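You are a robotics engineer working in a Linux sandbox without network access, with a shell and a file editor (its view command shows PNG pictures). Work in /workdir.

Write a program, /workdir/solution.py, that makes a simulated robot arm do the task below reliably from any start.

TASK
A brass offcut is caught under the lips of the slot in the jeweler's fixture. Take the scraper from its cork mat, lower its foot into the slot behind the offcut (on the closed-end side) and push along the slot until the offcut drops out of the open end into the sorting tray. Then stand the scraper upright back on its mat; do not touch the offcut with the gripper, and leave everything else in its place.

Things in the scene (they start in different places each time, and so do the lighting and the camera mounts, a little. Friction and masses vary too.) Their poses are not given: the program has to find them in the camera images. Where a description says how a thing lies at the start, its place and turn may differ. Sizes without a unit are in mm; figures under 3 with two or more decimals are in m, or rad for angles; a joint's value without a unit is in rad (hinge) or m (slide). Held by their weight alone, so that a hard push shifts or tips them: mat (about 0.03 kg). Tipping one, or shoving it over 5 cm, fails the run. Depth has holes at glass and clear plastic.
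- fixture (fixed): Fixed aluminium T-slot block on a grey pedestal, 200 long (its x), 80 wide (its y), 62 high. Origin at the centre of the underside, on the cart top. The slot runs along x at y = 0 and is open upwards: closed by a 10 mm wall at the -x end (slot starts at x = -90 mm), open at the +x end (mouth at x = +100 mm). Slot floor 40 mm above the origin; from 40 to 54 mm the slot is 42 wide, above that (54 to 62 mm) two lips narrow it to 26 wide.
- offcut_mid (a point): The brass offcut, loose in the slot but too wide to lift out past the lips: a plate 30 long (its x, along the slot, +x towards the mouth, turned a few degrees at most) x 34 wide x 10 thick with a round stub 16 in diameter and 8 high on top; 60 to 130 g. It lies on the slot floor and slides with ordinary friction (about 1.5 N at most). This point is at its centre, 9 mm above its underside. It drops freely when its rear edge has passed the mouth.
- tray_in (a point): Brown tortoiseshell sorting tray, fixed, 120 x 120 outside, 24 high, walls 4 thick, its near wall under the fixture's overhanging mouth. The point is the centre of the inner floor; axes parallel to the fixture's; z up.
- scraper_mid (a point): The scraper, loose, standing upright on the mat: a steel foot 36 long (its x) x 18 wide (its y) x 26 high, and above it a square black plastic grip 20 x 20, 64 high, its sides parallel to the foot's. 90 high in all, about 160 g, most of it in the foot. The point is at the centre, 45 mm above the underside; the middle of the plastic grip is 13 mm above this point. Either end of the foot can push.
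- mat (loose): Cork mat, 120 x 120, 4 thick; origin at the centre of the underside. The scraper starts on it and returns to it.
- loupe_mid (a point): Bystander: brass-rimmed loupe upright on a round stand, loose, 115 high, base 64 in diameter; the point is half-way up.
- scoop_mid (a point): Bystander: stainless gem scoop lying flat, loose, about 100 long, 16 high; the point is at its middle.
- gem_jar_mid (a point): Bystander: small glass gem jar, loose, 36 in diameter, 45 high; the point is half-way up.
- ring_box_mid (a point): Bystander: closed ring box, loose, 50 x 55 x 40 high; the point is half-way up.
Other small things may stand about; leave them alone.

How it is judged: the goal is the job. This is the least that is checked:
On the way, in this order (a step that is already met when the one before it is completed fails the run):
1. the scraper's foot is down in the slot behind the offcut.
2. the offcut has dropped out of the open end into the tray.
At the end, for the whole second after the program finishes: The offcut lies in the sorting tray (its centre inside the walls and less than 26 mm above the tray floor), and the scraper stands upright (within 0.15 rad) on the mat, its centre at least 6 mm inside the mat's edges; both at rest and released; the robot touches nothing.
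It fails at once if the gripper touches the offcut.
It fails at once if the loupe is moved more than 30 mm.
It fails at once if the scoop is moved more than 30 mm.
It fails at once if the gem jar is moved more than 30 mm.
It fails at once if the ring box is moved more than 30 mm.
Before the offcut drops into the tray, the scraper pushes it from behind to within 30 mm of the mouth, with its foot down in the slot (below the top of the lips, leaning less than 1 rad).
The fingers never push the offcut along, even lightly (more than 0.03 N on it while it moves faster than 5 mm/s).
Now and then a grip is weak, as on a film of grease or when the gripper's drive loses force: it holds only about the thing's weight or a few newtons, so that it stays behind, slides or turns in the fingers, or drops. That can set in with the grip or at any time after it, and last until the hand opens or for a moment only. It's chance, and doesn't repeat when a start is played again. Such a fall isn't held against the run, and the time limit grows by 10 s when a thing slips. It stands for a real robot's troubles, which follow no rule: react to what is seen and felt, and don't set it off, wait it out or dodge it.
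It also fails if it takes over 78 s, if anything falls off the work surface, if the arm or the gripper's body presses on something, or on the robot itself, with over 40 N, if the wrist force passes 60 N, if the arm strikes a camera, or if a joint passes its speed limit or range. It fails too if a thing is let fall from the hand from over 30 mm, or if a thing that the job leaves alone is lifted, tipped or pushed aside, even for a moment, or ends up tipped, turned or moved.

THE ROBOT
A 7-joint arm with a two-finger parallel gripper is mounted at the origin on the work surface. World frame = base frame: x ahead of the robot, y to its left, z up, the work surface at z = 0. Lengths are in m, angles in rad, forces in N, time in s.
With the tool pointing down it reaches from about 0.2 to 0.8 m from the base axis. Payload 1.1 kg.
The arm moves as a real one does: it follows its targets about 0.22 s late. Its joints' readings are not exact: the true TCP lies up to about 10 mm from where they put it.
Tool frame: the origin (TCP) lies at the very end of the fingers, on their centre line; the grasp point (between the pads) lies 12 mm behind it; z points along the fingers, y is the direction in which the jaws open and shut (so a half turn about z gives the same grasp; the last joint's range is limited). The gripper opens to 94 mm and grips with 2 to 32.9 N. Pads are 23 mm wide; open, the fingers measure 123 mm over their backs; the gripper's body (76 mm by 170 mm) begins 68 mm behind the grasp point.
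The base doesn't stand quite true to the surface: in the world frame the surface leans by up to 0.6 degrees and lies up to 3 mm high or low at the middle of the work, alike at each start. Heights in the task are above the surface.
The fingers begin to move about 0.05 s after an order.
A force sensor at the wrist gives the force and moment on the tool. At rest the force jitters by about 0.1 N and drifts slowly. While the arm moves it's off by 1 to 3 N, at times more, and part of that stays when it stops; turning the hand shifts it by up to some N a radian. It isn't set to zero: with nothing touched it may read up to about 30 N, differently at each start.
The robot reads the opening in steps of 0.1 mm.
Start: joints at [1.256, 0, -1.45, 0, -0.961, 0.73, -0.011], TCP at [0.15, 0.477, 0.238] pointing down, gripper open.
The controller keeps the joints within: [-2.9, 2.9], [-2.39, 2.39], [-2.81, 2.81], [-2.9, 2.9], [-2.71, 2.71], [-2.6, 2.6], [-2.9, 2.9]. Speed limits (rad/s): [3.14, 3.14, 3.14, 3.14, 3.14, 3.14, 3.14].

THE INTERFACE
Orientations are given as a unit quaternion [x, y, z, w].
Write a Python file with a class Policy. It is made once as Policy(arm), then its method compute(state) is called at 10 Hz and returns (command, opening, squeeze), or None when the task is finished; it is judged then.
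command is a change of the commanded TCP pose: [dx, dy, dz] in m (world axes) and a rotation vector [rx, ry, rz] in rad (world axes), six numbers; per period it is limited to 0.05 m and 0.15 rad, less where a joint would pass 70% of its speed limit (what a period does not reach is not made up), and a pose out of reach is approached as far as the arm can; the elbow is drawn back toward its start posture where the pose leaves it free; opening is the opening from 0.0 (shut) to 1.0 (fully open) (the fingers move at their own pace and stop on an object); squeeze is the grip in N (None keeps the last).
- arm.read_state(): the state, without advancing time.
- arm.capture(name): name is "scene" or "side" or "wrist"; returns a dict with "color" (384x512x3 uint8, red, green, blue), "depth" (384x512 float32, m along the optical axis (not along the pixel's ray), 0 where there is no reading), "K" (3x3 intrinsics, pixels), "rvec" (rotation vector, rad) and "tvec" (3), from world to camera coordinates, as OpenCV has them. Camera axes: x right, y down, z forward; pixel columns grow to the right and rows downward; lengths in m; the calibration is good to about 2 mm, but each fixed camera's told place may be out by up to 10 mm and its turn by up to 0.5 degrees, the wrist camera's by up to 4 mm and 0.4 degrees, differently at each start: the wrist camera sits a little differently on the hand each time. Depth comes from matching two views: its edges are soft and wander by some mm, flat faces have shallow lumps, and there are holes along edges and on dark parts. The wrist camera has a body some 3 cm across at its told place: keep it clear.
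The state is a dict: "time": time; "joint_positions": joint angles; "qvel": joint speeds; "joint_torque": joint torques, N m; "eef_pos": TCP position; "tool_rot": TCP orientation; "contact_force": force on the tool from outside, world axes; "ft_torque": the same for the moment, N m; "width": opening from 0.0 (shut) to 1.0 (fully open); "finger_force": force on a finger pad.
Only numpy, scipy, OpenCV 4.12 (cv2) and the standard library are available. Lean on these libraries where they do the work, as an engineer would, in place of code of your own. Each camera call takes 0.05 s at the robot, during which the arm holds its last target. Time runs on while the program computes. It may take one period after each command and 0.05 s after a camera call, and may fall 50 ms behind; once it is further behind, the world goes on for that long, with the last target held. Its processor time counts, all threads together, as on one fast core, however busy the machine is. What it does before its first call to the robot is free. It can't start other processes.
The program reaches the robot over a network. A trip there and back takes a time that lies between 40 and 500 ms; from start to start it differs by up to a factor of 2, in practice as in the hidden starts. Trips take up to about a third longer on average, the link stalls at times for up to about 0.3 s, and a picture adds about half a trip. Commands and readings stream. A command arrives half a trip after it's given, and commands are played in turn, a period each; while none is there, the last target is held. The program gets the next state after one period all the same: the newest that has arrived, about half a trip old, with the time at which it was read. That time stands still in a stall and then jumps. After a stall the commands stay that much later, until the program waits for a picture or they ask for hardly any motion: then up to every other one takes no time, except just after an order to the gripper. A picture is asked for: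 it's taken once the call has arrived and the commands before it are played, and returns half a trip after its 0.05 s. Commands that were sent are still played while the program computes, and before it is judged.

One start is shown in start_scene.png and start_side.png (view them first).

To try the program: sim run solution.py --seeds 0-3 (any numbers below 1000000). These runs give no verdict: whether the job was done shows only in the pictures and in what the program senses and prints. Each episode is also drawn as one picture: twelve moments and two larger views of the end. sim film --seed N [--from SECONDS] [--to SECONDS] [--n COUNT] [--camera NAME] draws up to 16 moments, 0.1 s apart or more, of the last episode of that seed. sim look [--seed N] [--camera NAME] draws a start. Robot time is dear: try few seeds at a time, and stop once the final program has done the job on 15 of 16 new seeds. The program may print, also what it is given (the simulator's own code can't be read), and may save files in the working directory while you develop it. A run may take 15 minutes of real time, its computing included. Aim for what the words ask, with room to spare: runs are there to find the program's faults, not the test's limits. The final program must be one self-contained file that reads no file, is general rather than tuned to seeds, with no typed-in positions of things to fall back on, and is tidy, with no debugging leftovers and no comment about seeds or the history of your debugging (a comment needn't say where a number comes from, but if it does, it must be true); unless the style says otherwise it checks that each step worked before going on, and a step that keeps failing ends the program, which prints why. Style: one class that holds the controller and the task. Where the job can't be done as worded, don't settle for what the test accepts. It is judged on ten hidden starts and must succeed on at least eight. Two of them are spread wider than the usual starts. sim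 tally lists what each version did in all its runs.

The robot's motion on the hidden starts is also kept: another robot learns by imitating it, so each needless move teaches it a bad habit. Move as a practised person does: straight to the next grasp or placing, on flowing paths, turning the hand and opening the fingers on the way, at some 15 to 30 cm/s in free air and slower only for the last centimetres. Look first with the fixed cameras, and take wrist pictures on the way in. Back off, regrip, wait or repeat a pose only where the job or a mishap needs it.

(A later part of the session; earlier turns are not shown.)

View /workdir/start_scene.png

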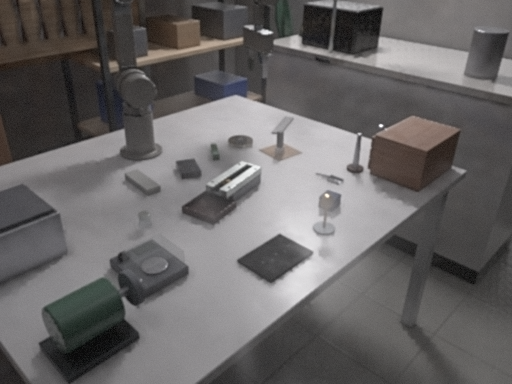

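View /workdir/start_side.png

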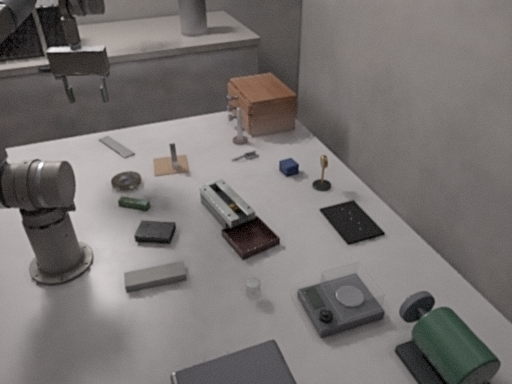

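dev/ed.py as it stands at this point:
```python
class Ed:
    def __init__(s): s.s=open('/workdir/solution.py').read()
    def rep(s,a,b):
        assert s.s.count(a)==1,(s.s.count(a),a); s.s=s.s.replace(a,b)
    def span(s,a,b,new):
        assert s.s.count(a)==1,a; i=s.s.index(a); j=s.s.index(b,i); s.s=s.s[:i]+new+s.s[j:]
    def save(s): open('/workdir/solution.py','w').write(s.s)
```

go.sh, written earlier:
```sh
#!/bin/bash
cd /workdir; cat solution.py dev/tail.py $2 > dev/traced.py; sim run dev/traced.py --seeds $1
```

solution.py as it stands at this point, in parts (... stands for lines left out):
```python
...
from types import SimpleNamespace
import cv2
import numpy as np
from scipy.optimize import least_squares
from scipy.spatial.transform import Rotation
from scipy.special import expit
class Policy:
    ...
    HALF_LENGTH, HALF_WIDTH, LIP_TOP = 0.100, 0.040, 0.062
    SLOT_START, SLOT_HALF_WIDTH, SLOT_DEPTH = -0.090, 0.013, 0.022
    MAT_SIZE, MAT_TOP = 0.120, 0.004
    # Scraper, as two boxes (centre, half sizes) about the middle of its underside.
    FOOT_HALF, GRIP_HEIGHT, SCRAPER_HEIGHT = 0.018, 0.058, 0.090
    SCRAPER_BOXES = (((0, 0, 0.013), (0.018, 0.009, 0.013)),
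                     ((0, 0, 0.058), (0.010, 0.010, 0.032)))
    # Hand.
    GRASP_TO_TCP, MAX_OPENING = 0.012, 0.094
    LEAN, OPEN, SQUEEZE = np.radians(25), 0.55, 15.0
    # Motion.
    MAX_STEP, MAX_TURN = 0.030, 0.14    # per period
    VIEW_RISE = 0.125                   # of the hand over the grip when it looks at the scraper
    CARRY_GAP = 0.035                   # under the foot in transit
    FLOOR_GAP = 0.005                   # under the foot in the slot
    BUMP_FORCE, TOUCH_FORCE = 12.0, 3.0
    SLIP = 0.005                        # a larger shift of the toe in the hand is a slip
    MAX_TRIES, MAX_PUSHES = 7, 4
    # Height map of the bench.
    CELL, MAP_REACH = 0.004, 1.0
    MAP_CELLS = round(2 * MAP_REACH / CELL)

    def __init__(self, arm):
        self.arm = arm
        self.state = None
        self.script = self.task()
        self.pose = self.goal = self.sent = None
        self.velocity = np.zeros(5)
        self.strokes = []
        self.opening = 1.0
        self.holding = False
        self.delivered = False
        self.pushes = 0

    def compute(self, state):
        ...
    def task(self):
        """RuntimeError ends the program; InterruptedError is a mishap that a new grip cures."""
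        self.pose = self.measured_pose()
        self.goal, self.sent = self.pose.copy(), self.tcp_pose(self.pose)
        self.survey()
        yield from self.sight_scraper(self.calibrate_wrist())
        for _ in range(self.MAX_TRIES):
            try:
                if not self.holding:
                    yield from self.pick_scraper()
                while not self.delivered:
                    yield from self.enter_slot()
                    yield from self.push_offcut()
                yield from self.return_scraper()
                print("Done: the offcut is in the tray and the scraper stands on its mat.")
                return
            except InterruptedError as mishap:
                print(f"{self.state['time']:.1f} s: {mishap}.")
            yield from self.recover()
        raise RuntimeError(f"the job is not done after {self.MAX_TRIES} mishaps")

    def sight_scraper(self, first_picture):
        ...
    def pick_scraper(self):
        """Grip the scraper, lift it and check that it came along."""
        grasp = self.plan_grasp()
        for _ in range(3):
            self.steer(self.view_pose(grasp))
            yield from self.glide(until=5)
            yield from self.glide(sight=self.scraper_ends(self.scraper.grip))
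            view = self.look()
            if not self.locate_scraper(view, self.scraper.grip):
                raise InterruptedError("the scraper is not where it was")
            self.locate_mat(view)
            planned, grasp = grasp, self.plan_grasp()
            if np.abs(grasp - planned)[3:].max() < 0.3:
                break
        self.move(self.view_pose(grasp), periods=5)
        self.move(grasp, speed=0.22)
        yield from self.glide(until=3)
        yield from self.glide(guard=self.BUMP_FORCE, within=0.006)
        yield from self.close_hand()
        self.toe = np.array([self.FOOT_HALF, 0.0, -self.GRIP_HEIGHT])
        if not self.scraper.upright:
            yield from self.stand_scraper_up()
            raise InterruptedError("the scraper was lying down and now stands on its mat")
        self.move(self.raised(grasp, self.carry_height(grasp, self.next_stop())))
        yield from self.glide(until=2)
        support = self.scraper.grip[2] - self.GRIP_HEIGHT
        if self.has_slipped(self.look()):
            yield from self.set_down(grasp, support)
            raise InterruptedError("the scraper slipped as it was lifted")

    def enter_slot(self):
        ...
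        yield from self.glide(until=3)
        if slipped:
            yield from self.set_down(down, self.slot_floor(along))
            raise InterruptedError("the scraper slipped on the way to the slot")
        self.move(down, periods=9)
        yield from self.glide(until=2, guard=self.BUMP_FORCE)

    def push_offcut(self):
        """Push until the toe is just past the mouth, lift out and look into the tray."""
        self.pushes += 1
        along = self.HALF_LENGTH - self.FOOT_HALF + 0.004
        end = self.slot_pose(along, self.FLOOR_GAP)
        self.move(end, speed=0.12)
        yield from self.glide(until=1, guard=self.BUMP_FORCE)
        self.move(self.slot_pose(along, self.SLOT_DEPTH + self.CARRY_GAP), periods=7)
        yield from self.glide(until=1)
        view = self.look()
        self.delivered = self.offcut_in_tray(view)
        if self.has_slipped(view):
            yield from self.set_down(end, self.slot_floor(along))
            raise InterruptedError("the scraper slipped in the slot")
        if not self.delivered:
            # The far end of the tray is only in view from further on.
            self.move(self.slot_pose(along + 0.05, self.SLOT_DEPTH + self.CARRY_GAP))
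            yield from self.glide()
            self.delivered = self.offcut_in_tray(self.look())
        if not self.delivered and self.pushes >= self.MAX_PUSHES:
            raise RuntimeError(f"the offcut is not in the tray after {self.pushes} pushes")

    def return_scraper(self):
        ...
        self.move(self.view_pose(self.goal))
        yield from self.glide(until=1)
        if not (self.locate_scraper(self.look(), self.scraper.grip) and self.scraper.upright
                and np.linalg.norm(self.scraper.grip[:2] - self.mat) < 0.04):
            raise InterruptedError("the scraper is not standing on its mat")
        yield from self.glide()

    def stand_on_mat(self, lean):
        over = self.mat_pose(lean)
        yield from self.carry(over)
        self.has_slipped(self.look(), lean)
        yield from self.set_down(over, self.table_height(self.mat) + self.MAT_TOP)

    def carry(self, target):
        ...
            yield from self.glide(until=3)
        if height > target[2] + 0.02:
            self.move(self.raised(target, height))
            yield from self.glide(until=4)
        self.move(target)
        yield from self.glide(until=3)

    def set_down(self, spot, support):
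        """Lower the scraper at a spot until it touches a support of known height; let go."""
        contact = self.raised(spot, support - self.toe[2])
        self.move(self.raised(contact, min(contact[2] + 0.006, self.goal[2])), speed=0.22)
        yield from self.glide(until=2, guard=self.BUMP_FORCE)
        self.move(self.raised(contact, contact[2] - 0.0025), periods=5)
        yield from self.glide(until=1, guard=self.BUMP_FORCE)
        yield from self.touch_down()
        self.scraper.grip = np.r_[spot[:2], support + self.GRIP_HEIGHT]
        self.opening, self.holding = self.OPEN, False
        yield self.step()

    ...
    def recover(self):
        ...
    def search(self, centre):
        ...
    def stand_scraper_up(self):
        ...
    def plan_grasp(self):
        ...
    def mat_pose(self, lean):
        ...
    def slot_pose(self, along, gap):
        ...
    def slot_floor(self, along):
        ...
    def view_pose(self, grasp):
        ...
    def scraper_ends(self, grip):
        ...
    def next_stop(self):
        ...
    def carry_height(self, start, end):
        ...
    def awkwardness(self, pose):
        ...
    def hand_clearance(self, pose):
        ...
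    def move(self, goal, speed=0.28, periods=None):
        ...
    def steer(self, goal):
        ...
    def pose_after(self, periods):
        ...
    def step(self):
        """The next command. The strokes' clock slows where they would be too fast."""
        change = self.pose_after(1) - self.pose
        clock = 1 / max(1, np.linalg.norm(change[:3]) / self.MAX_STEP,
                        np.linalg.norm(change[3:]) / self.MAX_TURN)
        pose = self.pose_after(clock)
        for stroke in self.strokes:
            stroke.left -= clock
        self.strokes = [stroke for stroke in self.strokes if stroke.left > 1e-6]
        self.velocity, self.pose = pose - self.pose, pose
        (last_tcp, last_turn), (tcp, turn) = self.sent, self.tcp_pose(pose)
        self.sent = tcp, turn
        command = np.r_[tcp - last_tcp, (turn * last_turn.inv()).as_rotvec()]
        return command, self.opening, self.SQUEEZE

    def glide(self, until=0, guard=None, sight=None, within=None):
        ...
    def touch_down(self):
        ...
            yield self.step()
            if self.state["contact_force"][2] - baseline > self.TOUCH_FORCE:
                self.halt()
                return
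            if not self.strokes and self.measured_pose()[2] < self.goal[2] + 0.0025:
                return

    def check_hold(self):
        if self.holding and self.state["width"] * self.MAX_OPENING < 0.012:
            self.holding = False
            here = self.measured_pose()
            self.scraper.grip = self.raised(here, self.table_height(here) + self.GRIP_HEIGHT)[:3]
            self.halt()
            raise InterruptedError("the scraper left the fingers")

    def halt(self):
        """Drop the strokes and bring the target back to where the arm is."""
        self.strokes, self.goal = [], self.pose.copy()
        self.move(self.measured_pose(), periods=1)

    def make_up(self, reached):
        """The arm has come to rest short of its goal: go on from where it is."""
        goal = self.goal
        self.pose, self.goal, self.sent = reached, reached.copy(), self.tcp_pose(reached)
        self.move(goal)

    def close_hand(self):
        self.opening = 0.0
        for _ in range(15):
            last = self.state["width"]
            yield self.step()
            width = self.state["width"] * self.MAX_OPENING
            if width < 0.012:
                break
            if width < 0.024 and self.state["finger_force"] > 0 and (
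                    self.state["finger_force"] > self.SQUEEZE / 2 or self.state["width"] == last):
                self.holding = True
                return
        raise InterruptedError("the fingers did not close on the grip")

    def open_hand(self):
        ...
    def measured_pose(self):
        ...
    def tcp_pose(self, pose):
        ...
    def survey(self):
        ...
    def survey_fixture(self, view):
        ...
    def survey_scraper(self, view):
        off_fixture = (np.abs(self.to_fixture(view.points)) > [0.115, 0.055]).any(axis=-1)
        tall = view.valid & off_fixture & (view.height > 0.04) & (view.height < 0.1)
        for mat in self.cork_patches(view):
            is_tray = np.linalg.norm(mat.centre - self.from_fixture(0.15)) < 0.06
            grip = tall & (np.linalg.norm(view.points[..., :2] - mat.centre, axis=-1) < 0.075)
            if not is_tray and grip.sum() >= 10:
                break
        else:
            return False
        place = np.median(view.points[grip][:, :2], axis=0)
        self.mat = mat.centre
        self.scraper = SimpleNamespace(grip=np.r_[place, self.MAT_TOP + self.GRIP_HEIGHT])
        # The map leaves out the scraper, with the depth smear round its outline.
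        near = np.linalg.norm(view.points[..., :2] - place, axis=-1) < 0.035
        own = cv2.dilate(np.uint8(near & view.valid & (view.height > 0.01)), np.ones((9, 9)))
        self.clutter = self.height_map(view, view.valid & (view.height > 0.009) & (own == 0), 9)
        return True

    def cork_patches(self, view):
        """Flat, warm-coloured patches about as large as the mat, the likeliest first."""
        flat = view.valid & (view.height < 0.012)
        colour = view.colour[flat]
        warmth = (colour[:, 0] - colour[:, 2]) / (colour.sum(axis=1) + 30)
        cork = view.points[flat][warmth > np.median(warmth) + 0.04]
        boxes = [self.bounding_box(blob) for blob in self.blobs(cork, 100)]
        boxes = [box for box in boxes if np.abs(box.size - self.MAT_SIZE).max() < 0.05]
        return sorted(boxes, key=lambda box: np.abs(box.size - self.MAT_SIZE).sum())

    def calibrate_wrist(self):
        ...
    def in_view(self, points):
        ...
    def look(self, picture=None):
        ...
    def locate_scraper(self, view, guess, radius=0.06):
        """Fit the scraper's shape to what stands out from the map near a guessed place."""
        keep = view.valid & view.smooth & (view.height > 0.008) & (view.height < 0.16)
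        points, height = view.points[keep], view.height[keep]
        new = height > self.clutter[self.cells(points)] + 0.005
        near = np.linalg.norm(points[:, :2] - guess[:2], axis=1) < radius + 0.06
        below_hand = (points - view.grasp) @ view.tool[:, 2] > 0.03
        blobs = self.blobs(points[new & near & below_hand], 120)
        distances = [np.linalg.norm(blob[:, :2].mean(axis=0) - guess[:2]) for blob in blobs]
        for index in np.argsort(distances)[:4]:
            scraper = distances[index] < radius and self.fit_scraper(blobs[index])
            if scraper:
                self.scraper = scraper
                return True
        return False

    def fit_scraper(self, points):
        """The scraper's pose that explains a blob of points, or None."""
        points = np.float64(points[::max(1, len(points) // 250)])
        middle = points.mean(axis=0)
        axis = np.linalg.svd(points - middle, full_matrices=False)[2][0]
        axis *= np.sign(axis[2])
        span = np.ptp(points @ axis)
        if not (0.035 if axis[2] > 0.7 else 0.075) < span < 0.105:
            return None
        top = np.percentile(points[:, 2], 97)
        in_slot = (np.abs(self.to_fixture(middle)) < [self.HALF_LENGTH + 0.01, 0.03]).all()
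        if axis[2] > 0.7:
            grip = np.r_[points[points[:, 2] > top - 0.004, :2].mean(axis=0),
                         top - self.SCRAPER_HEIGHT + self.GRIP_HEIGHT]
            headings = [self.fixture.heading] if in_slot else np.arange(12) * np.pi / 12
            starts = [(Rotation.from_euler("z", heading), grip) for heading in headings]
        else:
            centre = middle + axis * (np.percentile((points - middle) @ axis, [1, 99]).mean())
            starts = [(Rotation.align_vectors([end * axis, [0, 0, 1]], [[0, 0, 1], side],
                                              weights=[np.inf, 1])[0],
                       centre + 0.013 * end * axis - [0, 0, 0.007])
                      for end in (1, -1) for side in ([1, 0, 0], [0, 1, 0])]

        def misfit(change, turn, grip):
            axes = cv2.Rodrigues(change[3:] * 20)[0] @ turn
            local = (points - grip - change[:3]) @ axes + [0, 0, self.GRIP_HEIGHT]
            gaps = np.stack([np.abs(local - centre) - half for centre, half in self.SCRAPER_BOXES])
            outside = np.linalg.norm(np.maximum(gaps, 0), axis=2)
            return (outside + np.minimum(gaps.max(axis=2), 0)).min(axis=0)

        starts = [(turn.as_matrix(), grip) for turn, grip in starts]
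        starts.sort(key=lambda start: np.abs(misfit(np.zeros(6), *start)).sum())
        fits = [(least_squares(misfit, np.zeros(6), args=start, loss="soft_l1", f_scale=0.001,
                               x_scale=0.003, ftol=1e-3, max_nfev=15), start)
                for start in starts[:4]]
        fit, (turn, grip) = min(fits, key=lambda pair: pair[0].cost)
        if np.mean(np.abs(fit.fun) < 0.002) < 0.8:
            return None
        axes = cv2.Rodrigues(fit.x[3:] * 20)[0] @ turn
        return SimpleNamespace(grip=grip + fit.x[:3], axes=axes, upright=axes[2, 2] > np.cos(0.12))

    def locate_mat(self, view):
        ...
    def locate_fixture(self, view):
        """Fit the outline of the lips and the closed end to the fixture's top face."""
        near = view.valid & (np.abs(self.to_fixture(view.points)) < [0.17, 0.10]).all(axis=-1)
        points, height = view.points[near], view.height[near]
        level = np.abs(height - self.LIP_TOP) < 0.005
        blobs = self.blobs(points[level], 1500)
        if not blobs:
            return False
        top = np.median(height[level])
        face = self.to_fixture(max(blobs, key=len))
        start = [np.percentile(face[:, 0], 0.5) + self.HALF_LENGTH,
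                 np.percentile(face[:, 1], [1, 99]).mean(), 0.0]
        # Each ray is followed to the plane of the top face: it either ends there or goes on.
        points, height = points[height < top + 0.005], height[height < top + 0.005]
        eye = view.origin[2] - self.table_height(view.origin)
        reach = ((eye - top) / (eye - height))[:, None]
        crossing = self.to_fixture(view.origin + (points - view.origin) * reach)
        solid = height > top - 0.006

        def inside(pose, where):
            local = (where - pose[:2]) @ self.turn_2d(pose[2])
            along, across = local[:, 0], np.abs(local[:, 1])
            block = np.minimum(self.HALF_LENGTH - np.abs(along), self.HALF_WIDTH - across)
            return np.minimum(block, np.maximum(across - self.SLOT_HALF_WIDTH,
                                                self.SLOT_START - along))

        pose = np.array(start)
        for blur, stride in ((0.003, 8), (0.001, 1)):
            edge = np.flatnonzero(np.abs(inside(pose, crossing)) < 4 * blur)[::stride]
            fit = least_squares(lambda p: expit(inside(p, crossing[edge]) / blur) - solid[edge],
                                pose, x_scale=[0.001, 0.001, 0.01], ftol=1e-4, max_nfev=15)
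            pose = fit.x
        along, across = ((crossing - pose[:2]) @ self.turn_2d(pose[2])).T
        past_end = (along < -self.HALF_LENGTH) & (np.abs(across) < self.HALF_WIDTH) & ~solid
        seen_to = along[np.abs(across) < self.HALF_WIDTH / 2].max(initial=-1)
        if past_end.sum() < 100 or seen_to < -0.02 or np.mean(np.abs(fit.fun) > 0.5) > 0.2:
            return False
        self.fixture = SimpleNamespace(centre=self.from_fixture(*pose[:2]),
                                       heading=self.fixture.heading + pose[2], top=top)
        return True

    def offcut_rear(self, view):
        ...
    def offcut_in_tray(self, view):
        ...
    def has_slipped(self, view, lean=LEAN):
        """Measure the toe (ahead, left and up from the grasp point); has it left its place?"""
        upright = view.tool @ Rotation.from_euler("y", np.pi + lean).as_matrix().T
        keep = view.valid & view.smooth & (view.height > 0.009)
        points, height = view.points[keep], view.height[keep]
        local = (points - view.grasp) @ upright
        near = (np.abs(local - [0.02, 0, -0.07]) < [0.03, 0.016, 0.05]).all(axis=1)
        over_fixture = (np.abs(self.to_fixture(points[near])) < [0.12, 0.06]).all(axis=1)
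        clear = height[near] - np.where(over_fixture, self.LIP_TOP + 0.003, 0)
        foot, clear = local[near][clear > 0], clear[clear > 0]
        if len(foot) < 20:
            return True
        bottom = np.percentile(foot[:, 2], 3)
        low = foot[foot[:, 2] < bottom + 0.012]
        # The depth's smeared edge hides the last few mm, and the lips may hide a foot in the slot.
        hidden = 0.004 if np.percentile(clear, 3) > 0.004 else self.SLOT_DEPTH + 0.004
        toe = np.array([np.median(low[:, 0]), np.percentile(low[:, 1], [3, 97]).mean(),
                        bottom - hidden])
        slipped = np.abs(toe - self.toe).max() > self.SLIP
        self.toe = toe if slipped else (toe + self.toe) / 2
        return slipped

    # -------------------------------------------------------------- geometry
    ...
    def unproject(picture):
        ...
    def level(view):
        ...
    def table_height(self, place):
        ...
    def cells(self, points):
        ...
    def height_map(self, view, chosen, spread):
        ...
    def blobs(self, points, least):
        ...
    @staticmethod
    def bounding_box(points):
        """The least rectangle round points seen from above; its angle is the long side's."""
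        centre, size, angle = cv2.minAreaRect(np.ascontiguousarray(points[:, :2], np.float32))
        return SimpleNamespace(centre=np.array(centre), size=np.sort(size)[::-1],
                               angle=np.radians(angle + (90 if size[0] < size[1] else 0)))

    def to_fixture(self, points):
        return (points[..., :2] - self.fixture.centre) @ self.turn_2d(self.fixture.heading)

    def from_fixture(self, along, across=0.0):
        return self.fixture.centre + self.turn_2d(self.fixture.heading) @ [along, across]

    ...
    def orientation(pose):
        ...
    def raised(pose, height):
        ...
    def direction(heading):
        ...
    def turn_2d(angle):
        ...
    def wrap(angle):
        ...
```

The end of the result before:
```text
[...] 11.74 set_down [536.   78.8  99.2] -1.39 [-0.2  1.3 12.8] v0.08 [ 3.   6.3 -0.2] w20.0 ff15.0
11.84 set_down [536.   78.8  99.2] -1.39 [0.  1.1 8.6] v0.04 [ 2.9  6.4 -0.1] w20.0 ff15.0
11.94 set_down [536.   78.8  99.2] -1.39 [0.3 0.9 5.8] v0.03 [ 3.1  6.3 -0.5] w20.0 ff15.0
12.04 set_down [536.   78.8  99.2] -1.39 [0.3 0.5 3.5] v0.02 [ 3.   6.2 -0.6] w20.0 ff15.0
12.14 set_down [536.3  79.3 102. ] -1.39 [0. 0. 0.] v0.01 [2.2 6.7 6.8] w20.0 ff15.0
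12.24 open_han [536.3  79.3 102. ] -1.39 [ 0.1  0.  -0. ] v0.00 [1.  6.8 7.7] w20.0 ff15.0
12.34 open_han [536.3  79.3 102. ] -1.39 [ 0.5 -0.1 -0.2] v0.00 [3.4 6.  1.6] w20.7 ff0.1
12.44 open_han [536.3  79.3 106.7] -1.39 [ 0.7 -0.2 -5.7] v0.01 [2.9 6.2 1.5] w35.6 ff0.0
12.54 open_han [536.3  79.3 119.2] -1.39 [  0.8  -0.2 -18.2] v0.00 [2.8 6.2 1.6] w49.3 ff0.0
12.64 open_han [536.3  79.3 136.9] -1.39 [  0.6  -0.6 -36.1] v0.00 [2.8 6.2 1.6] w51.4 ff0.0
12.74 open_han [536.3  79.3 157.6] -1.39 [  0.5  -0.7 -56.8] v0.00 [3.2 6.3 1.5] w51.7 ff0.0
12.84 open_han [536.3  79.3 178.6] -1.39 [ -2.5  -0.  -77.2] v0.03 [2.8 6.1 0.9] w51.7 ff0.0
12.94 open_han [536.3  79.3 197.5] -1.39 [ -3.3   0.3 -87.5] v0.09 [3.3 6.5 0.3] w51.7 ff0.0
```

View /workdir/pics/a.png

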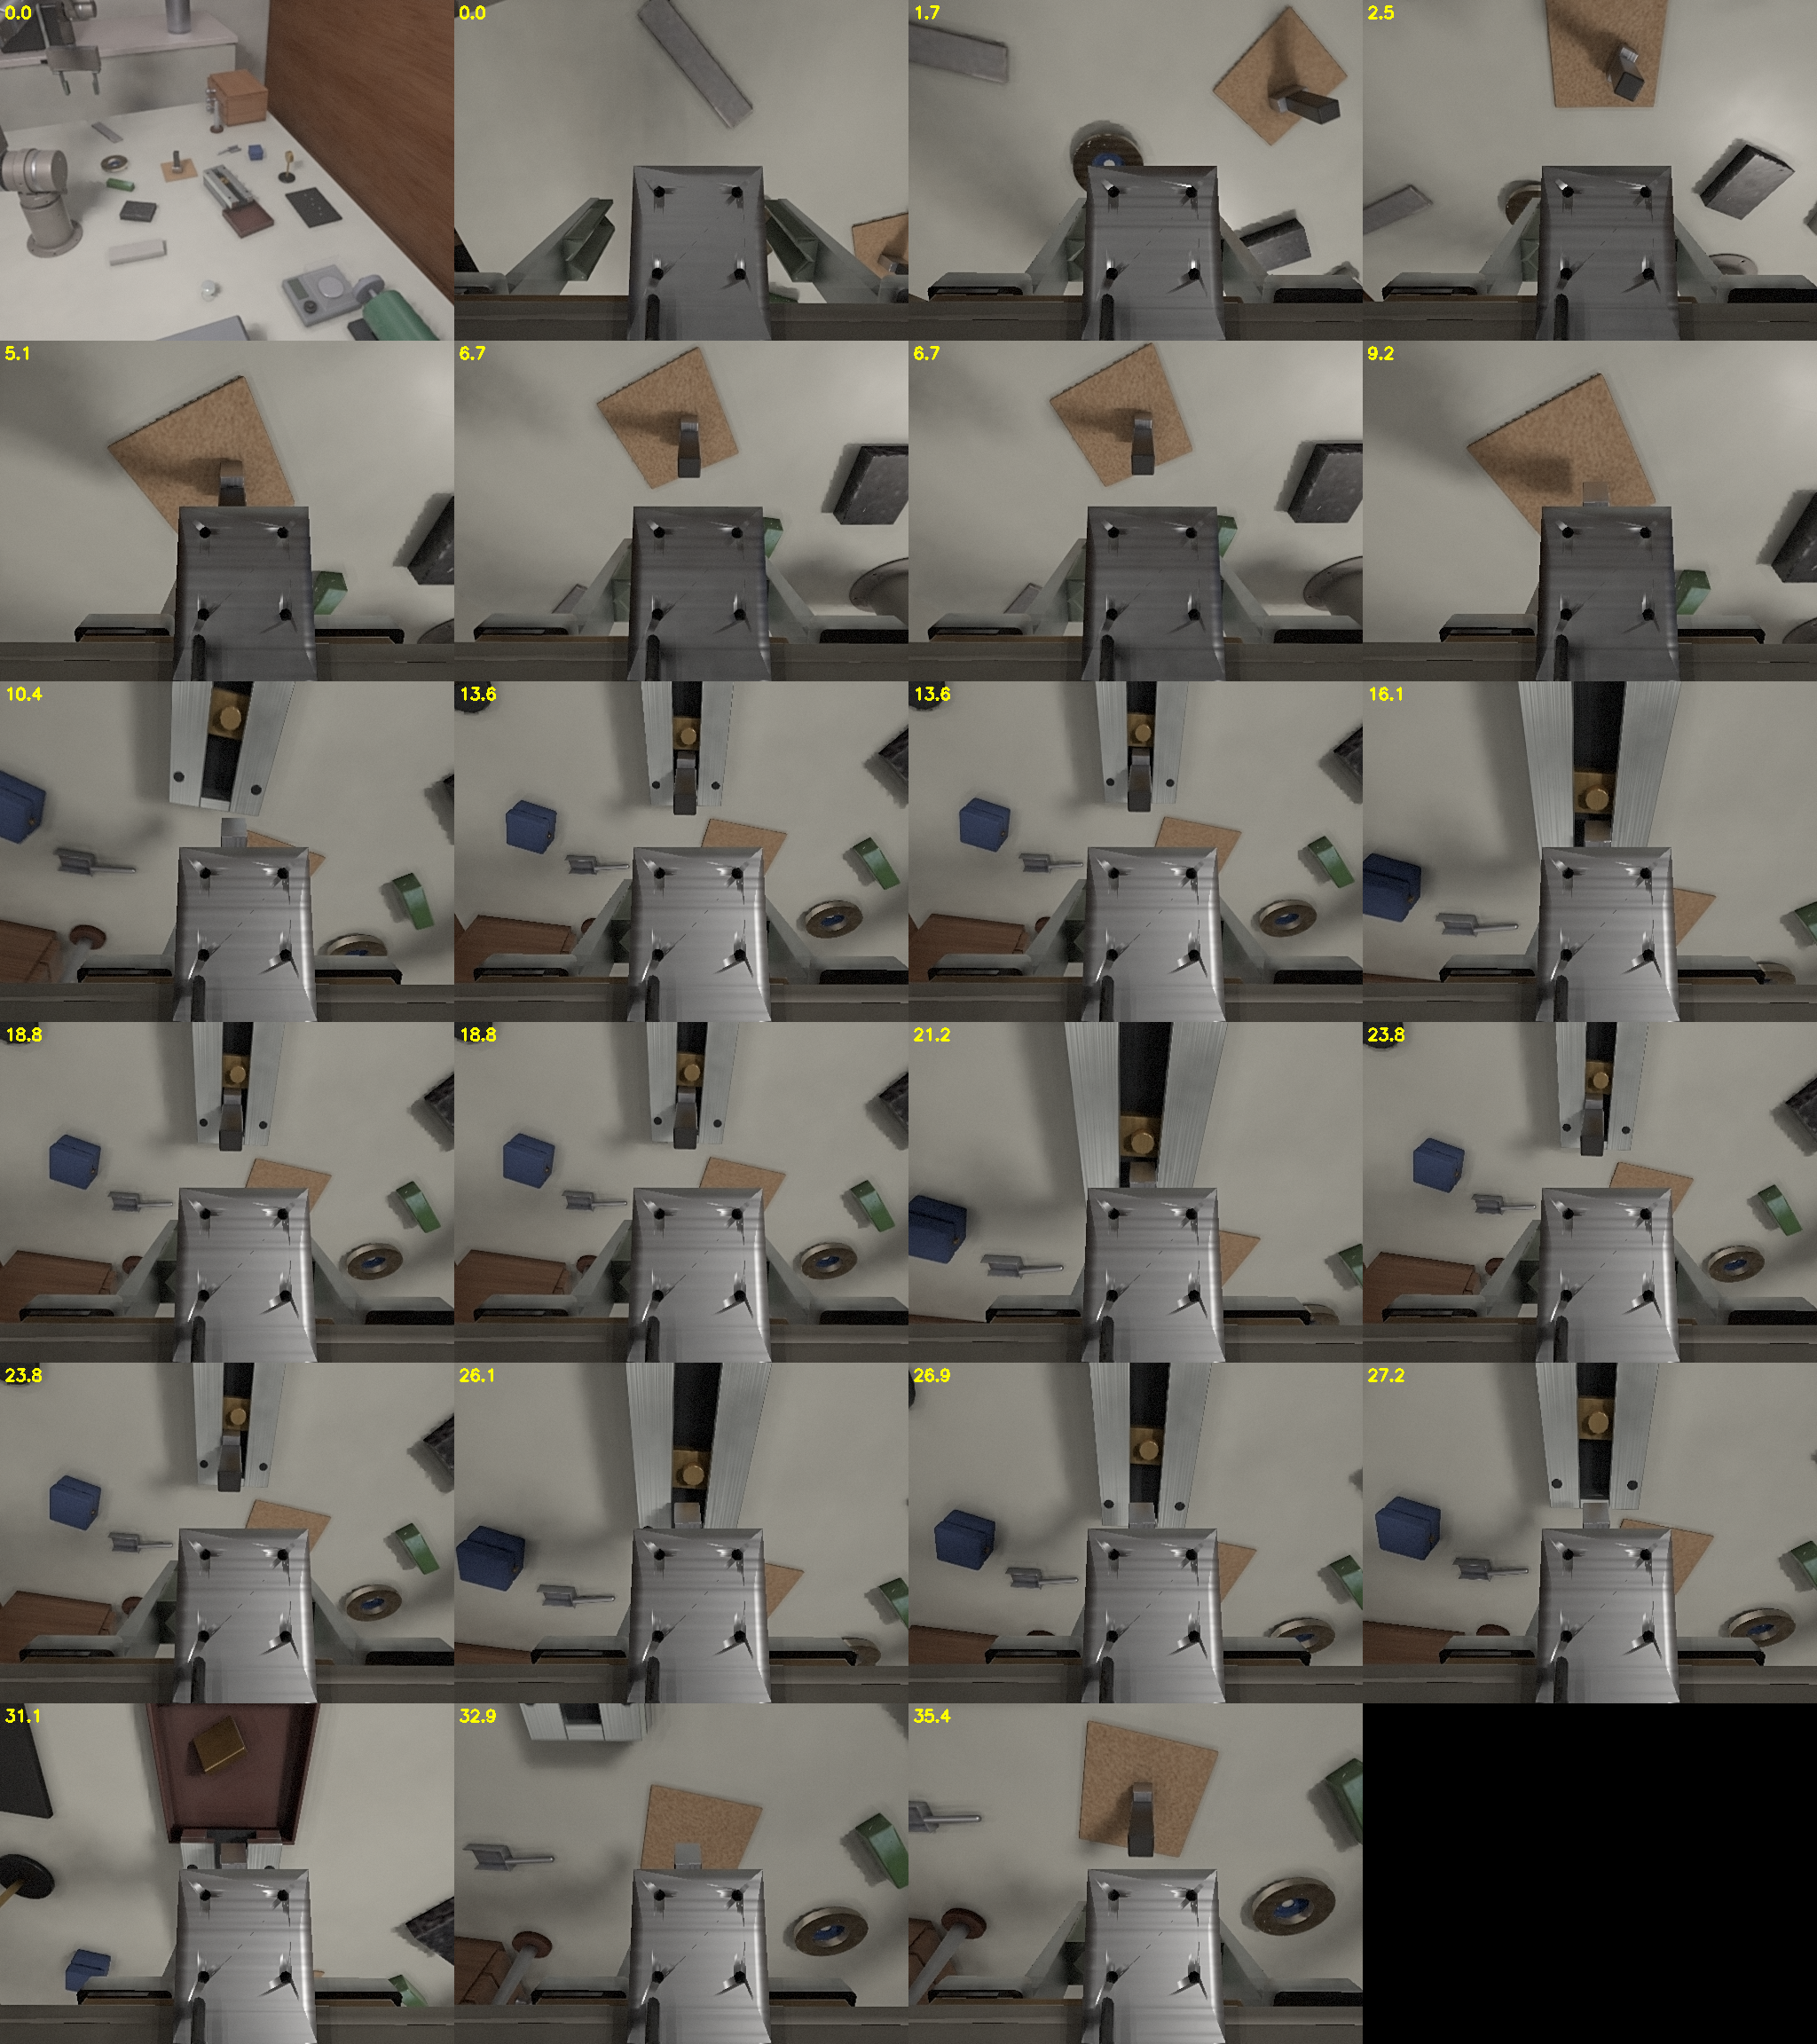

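```bash
cd /workdir/dev; python3 - <<'E'
from ed import Ed
e=Ed()
e.rep("    LEAN, OPEN, SQUEEZE = np.radians(25), 0.55, 15.0\n","    LEAN, OPEN = np.radians(25), 0.55\n    SQUEEZE, FIRM_SQUEEZE = 15.0, 30.0  # the light grip gives way before a bump can do harm\n")
e.rep("        self.opening = 1.0\n","        self.opening, self.squeeze = 1.0, self.SQUEEZE\n")
e.rep("return command, self.opening, self.SQUEEZE","return command, self.opening, self.squeeze")
e.rep('''        self.opening = 0.0
''','''        self.opening = 0.0
        self.squeeze = self.SQUEEZE if self.scraper.upright else self.FIRM_SQUEEZE
''')
e.span('''    def check_hold''','''    def halt''','''    def check_hold(self):
        """Tighten a grip that is felt to weaken; stop if the fingers have shut on nothing."""
        if not self.holding:
            return
        if self.state["width"] * self.MAX_OPENING < 0.012:
            self.holding = False
            here = self.measured_pose()
            self.scraper.grip = self.raised(here, self.table_height(here) + self.GRIP_HEIGHT)[:3]
            self.halt()
            raise InterruptedError("the scraper left the fingers")
        if self.state["finger_force"] < self.SQUEEZE / 2:
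            self.squeeze = self.FIRM_SQUEEZE

''')
e.span('''        self.move(self.raised(grasp, self.carry_height(grasp''','''    def push_offcut''','''        in_slot = self.in_slot(grasp)
        self.move(self.raised(grasp, self.carry_height(grasp, self.next_stop())))
        yield from self.glide(until=0 if in_slot else 2)
        if self.has_slipped(self.look()):
            if in_slot:
                yield from self.stand_in_slot(self.to_fixture(grasp)[0])
            else:
                yield from self.set_down(grasp, self.scraper.grip[2] - self.GRIP_HEIGHT)
            raise InterruptedError("the scraper slipped as it was lifted")

    def enter_slot(self):
        """Carry the scraper to the closed end and lower its foot behind the offcut."""
        for along in (-0.098, -0.098, -0.130, -0.075):
            yield from self.carry(self.slot_pose(along, self.SLOT_DEPTH + self.CARRY_GAP))
            # Coming from behind, the picture is due as soon as it takes in enough of the slot.
            ahead = self.from_fixture(-0.005)
            ahead = np.r_[ahead, self.table_height(ahead) + self.LIP_TOP]
            behind = self.to_fixture(self.pose)[0] < along
            yield from self.glide(sight=ahead[None] if behind else None)
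            view = self.look()
            if self.locate_fixture(view):
                break
        else:
            raise RuntimeError("the wrist camera cannot find the closed end of the slot")
        gap_end = min(self.offcut_rear(view), self.SLOT_START + 0.075)
        if gap_end - self.SLOT_START < 2 * self.FOOT_HALF + 0.002:
            raise RuntimeError("there is no room for the foot behind the offcut")
        along = (self.SLOT_START + gap_end) / 2
        # A short slide down the fingers is allowed for; a turn or a long slide needs a new grip.
        if self.has_slipped(view):
            turn, slide = self.toe[0] - self.FOOT_HALF, -self.toe[2] - self.GRIP_HEIGHT
            if abs(turn) > self.SLIP or not 0 < slide < 0.015:
                yield from self.stand_in_slot(along)
                raise InterruptedError("the scraper slipped on the way to the slot")
        down = self.slot_pose(along, self.FLOOR_GAP)
        self.move(self.raised(down, self.goal[2]), periods=6)
        yield from self.glide(until=3)
        self.move(down, periods=9)
        yield from self.glide(until=2, guard=self.BUMP_FORCE)

''')
e.rep("            yield from self.set_down(end, self.slot_floor(along))\n","            yield from self.stand_in_slot(along - 0.005)\n")
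e.rep('''        end = self.slot_pose(along, self.FLOOR_GAP)
        self.move(end, speed=0.12)''','''        self.move(self.slot_pose(along, self.FLOOR_GAP), speed=0.12)''')
e.rep('''periods=7)
        yield from self.glide(until=1)''','''periods=7)
        yield from self.glide(until=1)''')
e.rep('''    def stand_on_mat(''','''    def stand_in_slot(self, along):
        spot = self.slot_pose(along, 0)
        self.move(self.raised(spot, self.goal[2]), periods=5)
        yield from self.glide(until=2)
        yield from self.set_down(spot, self.slot_floor(along), leeway=0.008)

    def stand_on_mat(''')
e.rep('''    def set_down(self, spot, support):
        """Lower the scraper at a spot until it touches a support of known height; let go."""''','''    def set_down(self, spot, support, leeway=np.inf):
        """Lower the scraper onto a support and let go, unless it lands too high for the leeway."""''')
e.rep('''        yield from self.touch_down()
''','''        yield from self.touch_down()
        if self.goal[2] > contact[2] + leeway:
            raise InterruptedError("the foot landed on something else")
''')
e.rep('''        in_slot = (np.abs(self.to_fixture(middle)) < [self.HALF_LENGTH + 0.01, 0.03]).all()
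''','')
e.rep("            headings = [self.fixture.heading] if in_slot else np.arange(12) * np.pi / 12\n","""            # In the slot the foot is hidden, but can only point along it.
            headings = [self.fixture.heading] if self.in_slot(grip) else np.arange(12) * np.pi / 12
""")
e.rep('''    def to_fixture(''','''    def in_slot(self, place):
        return (np.abs(self.to_fixture(place)) < [self.HALF_LENGTH, self.SLOT_HALF_WIDTH]).all()

    def to_fixture(''')
e.rep('''        seen_to = along[np.abs(across) < self.HALF_WIDTH / 2].max(initial=-1)
        if past_end.sum() < 100 or seen_to < -0.02 or np.mean(np.abs(fit.fun) > 0.5) > 0.2:
''','''        seen_to = along[np.abs(across) < self.SLOT_HALF_WIDTH].max(initial=-1)
        if past_end.sum() < 100 or np.mean(np.abs(fit.fun) > 0.5) > 0.2:
''')
e.rep('''top=top)
        return True''','''top=top)
        return seen_to > -0.022''')
e.rep('''        """Fit the outline of the lips and the closed end to the fixture's top face."""''','''        """Fit the outline of the lips and the closed end to the fixture's top face.

        Returns whether it fits and the picture shows all of the place where the foot goes down.
        """''')
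e.rep("SLIP = 0.005 ","SLIP = 0.005 ")
e.rep('''        yield from self.sight_scraper(self.calibrate_wrist())
''','''        rough = self.scraper.grip[:2]
        yield from self.sight_scraper(self.calibrate_wrist())
        self.shift_survey(self.scraper.grip[:2] - rough)
''')
e.rep('''    def cork_patches''','''    def shift_survey(self, error):
        """Take out the fixed camera's error, as the wrist camera found it at the scraper."""
        error = np.clip(error, -0.02, 0.02)
        self.fixture.centre = self.fixture.centre + error
        self.mat = self.mat + error
        self.clutter = np.roll(self.clutter, np.round(error / self.CELL).astype(int), axis=(0, 1))

    def cork_patches''')
e.rep('''        self.toe = toe if slipped else (toe + self.toe) / 2
''','''        self.toe = toe if slipped else (toe + self.toe) / 2
        if slipped:
            self.squeeze = self.FIRM_SQUEEZE
''')
e.save()
E
for x in "13 slot" "14 dropfix" "15 dropback" "16 push" "17 drop"; do set -- $x; echo "== $2"; ./go.sh $1 dev/f_$2.py; done
```

```text
== slot
seed 13: ran (21.02 s)
  peaks (forces smoothed over 0.04 s; joint_speed as a share of its limit): {'wrist_N': 7.66, 'joint_speed': 0.31}
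  printed:
    1.6 scraper True (array([0.5156, 0.3415, 0.0611]), 90, array([0.0087, 0.0057, 0.9999]))
    3.4 scraper True (array([0.5131, 0.3454, 0.0605]), 92, array([0.0333, 0.0115, 0.9994]))
    5.8 toe [ 17.9  -0.3 -58.6] False
    7.1 fixture True [0.6469 0.1475] -1.713 rear 0.100
    7.1 toe [ 17.9  -0.3 -58.8] False
    FAULT at 10.2
       tray True mouth 100.8 lateral -0.1 track -3.7..1.2 floor dz -0.4
    10.8 toe [  7.5  -0.4 -94.7] True
    11.2 s: the scraper left the fingers.
    12.2 scraper True (array([0.6371, 0.0656, 0.0941]), 80, array([ 0.0307, -0.0076,  0.9995]))
    12.7 scraper True (array([0.6374, 0.0656, 0.0941]), 80, array([ 0.0241, -0.0071,  0.9997]))
    15.1 toe [ 18.   -0.3 -58.5] False
    17.0 toe [ 18.   -0.3 -58.5] False
    19.4 scraper True (array([0.4895, 0.3473, 0.0608]), 95, array([0.0106, 0.0027, 0.9999]))
    Done: the offcut is in the tray and the scraper stands on its mat.
    r016 pick_scraper@1.6 close_hand@4.9 enter_slot@5.8 push_offcut@8.3 recover@11.2 open_hand@11.2 pick_scraper@12.2 close_hand@14.1 return_scraper@15.1 set_down@17.0
seed 13 drawn, picture: /workdir/pics/film_27_13.png
1 run
== dropfix
seed 14: ran (27.51 s)
  peaks (forces smoothed over 0.04 s; joint_speed as a share of its limit): {'wrist_N': 5.29, 'joint_speed': 0.31}
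  printed:
    1.5 scraper True (array([0.5006, 0.3746, 0.0595]), 67, array([ 0.0157, -0.0033,  0.9999]))
    2.3 scraper True (array([0.5017, 0.3756, 0.0601]), 67, array([0.0167, 0.0025, 0.9999]))
    4.7 toe [ 19.    0.3 -84.2] True
    5.0 s: the scraper left the fingers.
    6.2 scraper True (array([0.5015, 0.3747, 0.0605]), 66, array([0.0203, 0.0038, 0.9998]))
    6.2 scraper True (array([0.4993, 0.3757, 0.0602]), 67, array([-0.0046,  0.0156,  0.9999]))
    8.8 toe [ 17.3  -0.  -58.4] False
    11.6 fixture True [ 0.6123 -0.0852] -1.354 rear 0.100
    11.6 toe [ 17.   -0.2 -58.6] False
       tray True mouth 98.9 lateral 0.3 track -2.0..3.2 floor dz 0.9
    15.3 toe [ 16.9  -0.2 -59. ] False
    FAULT at 16.2
    16.7 s: the scraper left the fingers.
    17.9 scraper True (array([ 0.6215, -0.1067,  0.0932]), 101, array([-0.0035, -0.0172,  0.9998]))
    18.2 scraper True (array([ 0.6179, -0.1074,  0.0932]), 102, array([ 0.0377, -0.0127,  0.9992]))
    20.7 toe [ 17.9  -0.1 -58.5] False
    23.3 toe [ 17.8  -0.2 -58.8] False
    25.8 scraper True (array([0.5243, 0.3526, 0.0598]), 103, array([0.0569, 0.012 , 0.9983]))
    Done: the offcut is in the tray and the scraper stands on its mat.
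    r017 pick_scraper@1.5 close_hand@3.8 set_down@4.7 recover@5.0 open_hand@5.0 pick_scraper@6.2 close_hand@7.9 enter_slot@8.8 push_offcut@12.8 return_scraper@15.3 recover@16.7 open_hand@16.7 pick_scraper@17.9 close_hand@19.7 return_scraper@20.7 set_down@23.3
seed 14 drawn, picture: /workdir/pics/film_28_14.png
1 run
== dropback
seed 15: ran (22.29 s)
  peaks (forces smoothed over 0.04 s; joint_speed as a share of its limit): {'wrist_N': 2.76, 'joint_speed': 0.29}
  printed:
    0.9 scraper True (array([0.3588, 0.3722, 0.064 ]), 104, array([0.0125, 0.0072, 0.9999]))
    3.0 scraper True (array([0.358 , 0.379 , 0.0646]), 103, array([ 0.0221, -0.0043,  0.9997]))
    5.4 toe [ 19.5  -0.9 -87.7] True
    5.6 s: the scraper left the fingers.
    6.8 scraper True (array([0.3537, 0.3775, 0.0645]), 102, array([ 0.0024, -0.0117,  0.9999]))
    6.8 scraper True (array([0.3565, 0.3782, 0.0645]), 102, array([ 0.0226, -0.003 ,  0.9997]))
    9.5 toe [ 18.5  -0.3 -58.7] False
    11.9 fixture True [0.643  0.1021] -1.846 rear -0.002
    11.9 toe [ 18.9  -0.2 -59. ] False
       tray True mouth 97.3 lateral 0.5 track -3.1..1.1 floor dz 1.3
    15.5 toe [ 19.   -0.1 -59.4] False
    18.1 toe [ 19.1  -0.  -59.3] False
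    20.6 scraper True (array([0.3587, 0.3924, 0.0643]), 105, array([ 0.0277, -0.0032,  0.9996]))
    Done: the offcut is in the tray and the scraper stands on its mat.
    r018 pick_scraper@0.9 close_hand@4.5 set_down@5.4 recover@5.6 open_hand@5.6 pick_scraper@6.8 close_hand@8.6 enter_slot@9.5 push_offcut@13.0 return_scraper@15.5 set_down@18.1
seed 15 drawn, picture: /workdir/pics/film_29_15.png
1 run
== push
seed 16: ran (26.72 s)
  peaks (forces smoothed over 0.04 s; joint_speed as a share of its limit): {'wrist_N': 8.12, 'joint_speed': 0.32}
  printed:
    1.8 scraper True (array([0.3823, 0.1724, 0.0635]), 20, array([-0.0032, -0.0021,  1.    ]))
    2.4 scraper True (array([0.3831, 0.1742, 0.0633]), 17, array([0.0203, 0.0029, 0.9998]))
    4.9 toe [ 17.5   0.3 -58.8] False
    7.3 fixture True [ 0.5739 -0.0032] -1.66 rear -0.023
    7.3 toe [ 17.3   0.4 -58.8] False
    FAULT at 9.5
    10.4 s: the scraper left the fingers.
    11.8 scraper False False
    12.7 scraper True (array([ 0.5747, -0.006 ,  0.0958]), 86, array([ 0.0741, -0.011 ,  0.9972]))
    13.0 scraper True (array([ 0.5749, -0.0063,  0.0956]), 83, array([ 0.039 , -0.0107,  0.9992]))
    15.7 toe [ 18.3  -0.2 -58.5] False
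    16.7 fixture True [ 0.5738 -0.0032] -1.662 rear 0.100
    16.7 toe [ 18.4  -0.4 -58.6] False
       tray True mouth 98.0 lateral 0.5 track -1.2..0.7 floor dz 0.8
    20.4 toe [ 18.6  -0.3 -58.9] False
    22.3 toe [ 18.6  -0.2 -58.8] False
    25.0 scraper True (array([0.4075, 0.1993, 0.0628]), 85, array([ 0.0192, -0.0063,  0.9998]))
    Done: the offcut is in the tray and the scraper stands on its mat.
    r019 pick_scraper@1.8 close_hand@4.0 enter_slot@4.9 push_offcut@8.5 recover@10.4 open_hand@10.4 search@11.8 pick_scraper@12.7 close_hand@14.7 enter_slot@15.7 push_offcut@17.9 return_scraper@20.4 set_down@22.3
seed 16 drawn, picture: /workdir/pics/film_30_16.png
1 run
== drop
seed 17: ran (29.12 s)
  peaks (forces smoothed over 0.04 s; joint_speed as a share of its limit): {'wrist_N': 6.81, 'joint_speed': 0.29}
  printed:
    0.7 scraper True (array([0.3505, 0.3187, 0.0641]), 32, array([0.0344, 0.013 , 0.9993]))
    1.8 scraper True (array([0.348 , 0.3207, 0.0638]), 31, array([0.0086, 0.0129, 0.9999]))
    4.2 toe [ 17.9  -0.1 -58.8] False
    FAULT at 5.0
    5.5 s: the scraper left the fingers.
    7.7 scraper True (array([0.436 , 0.2745, 0.0582]), 20, array([0.0175, 0.0022, 0.9998]))
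    8.2 scraper True (array([0.4361, 0.2745, 0.0583]), 20, array([0.0202, 0.0019, 0.9998]))
    10.7 toe [ 17.7  -0.2 -58.3] False
    13.0 fixture True [0.5541 0.0102] -1.652 rear 0.100
    13.0 toe [ 17.7  -0.3 -58.5] False
       tray True mouth 97.6 lateral 1.0 track -1.5..0.5 floor dz 0.5
    16.7 toe [ 12.6  -0.5 -62. ] True
    18.5 s: the scraper slipped in the slot.
    19.9 scraper True (array([ 0.5488, -0.0742,  0.0956]), 85, array([-0.0163, -0.0098,  0.9998]))
    19.9 scraper True (array([ 0.5494, -0.0743,  0.0956]), 84, array([ 0.0517, -0.0193,  0.9985]))
    22.5 toe [ 17.8  -0.3 -58.5] False
    24.9 toe [ 17.9  -0.6 -58.8] False
    27.4 scraper True (array([0.3448, 0.2931, 0.0637]), 99, array([0.0771, 0.0124, 0.9969]))
    Done: the offcut is in the tray and the scraper stands on its mat.
    r020 pick_scraper@0.7 close_hand@3.2 enter_slot@4.2 recover@5.5 open_hand@5.5 pick_scraper@7.7 close_hand@9.7 enter_slot@10.7 push_offcut@14.2 set_down@17.3 recover@18.5 open_hand@18.5 pick_scraper@19.9 close_hand@21.5 return_scraper@22.5 set_down@24.9
seed 17 drawn, picture: /workdir/pics/film_31_17.png
1 run
```

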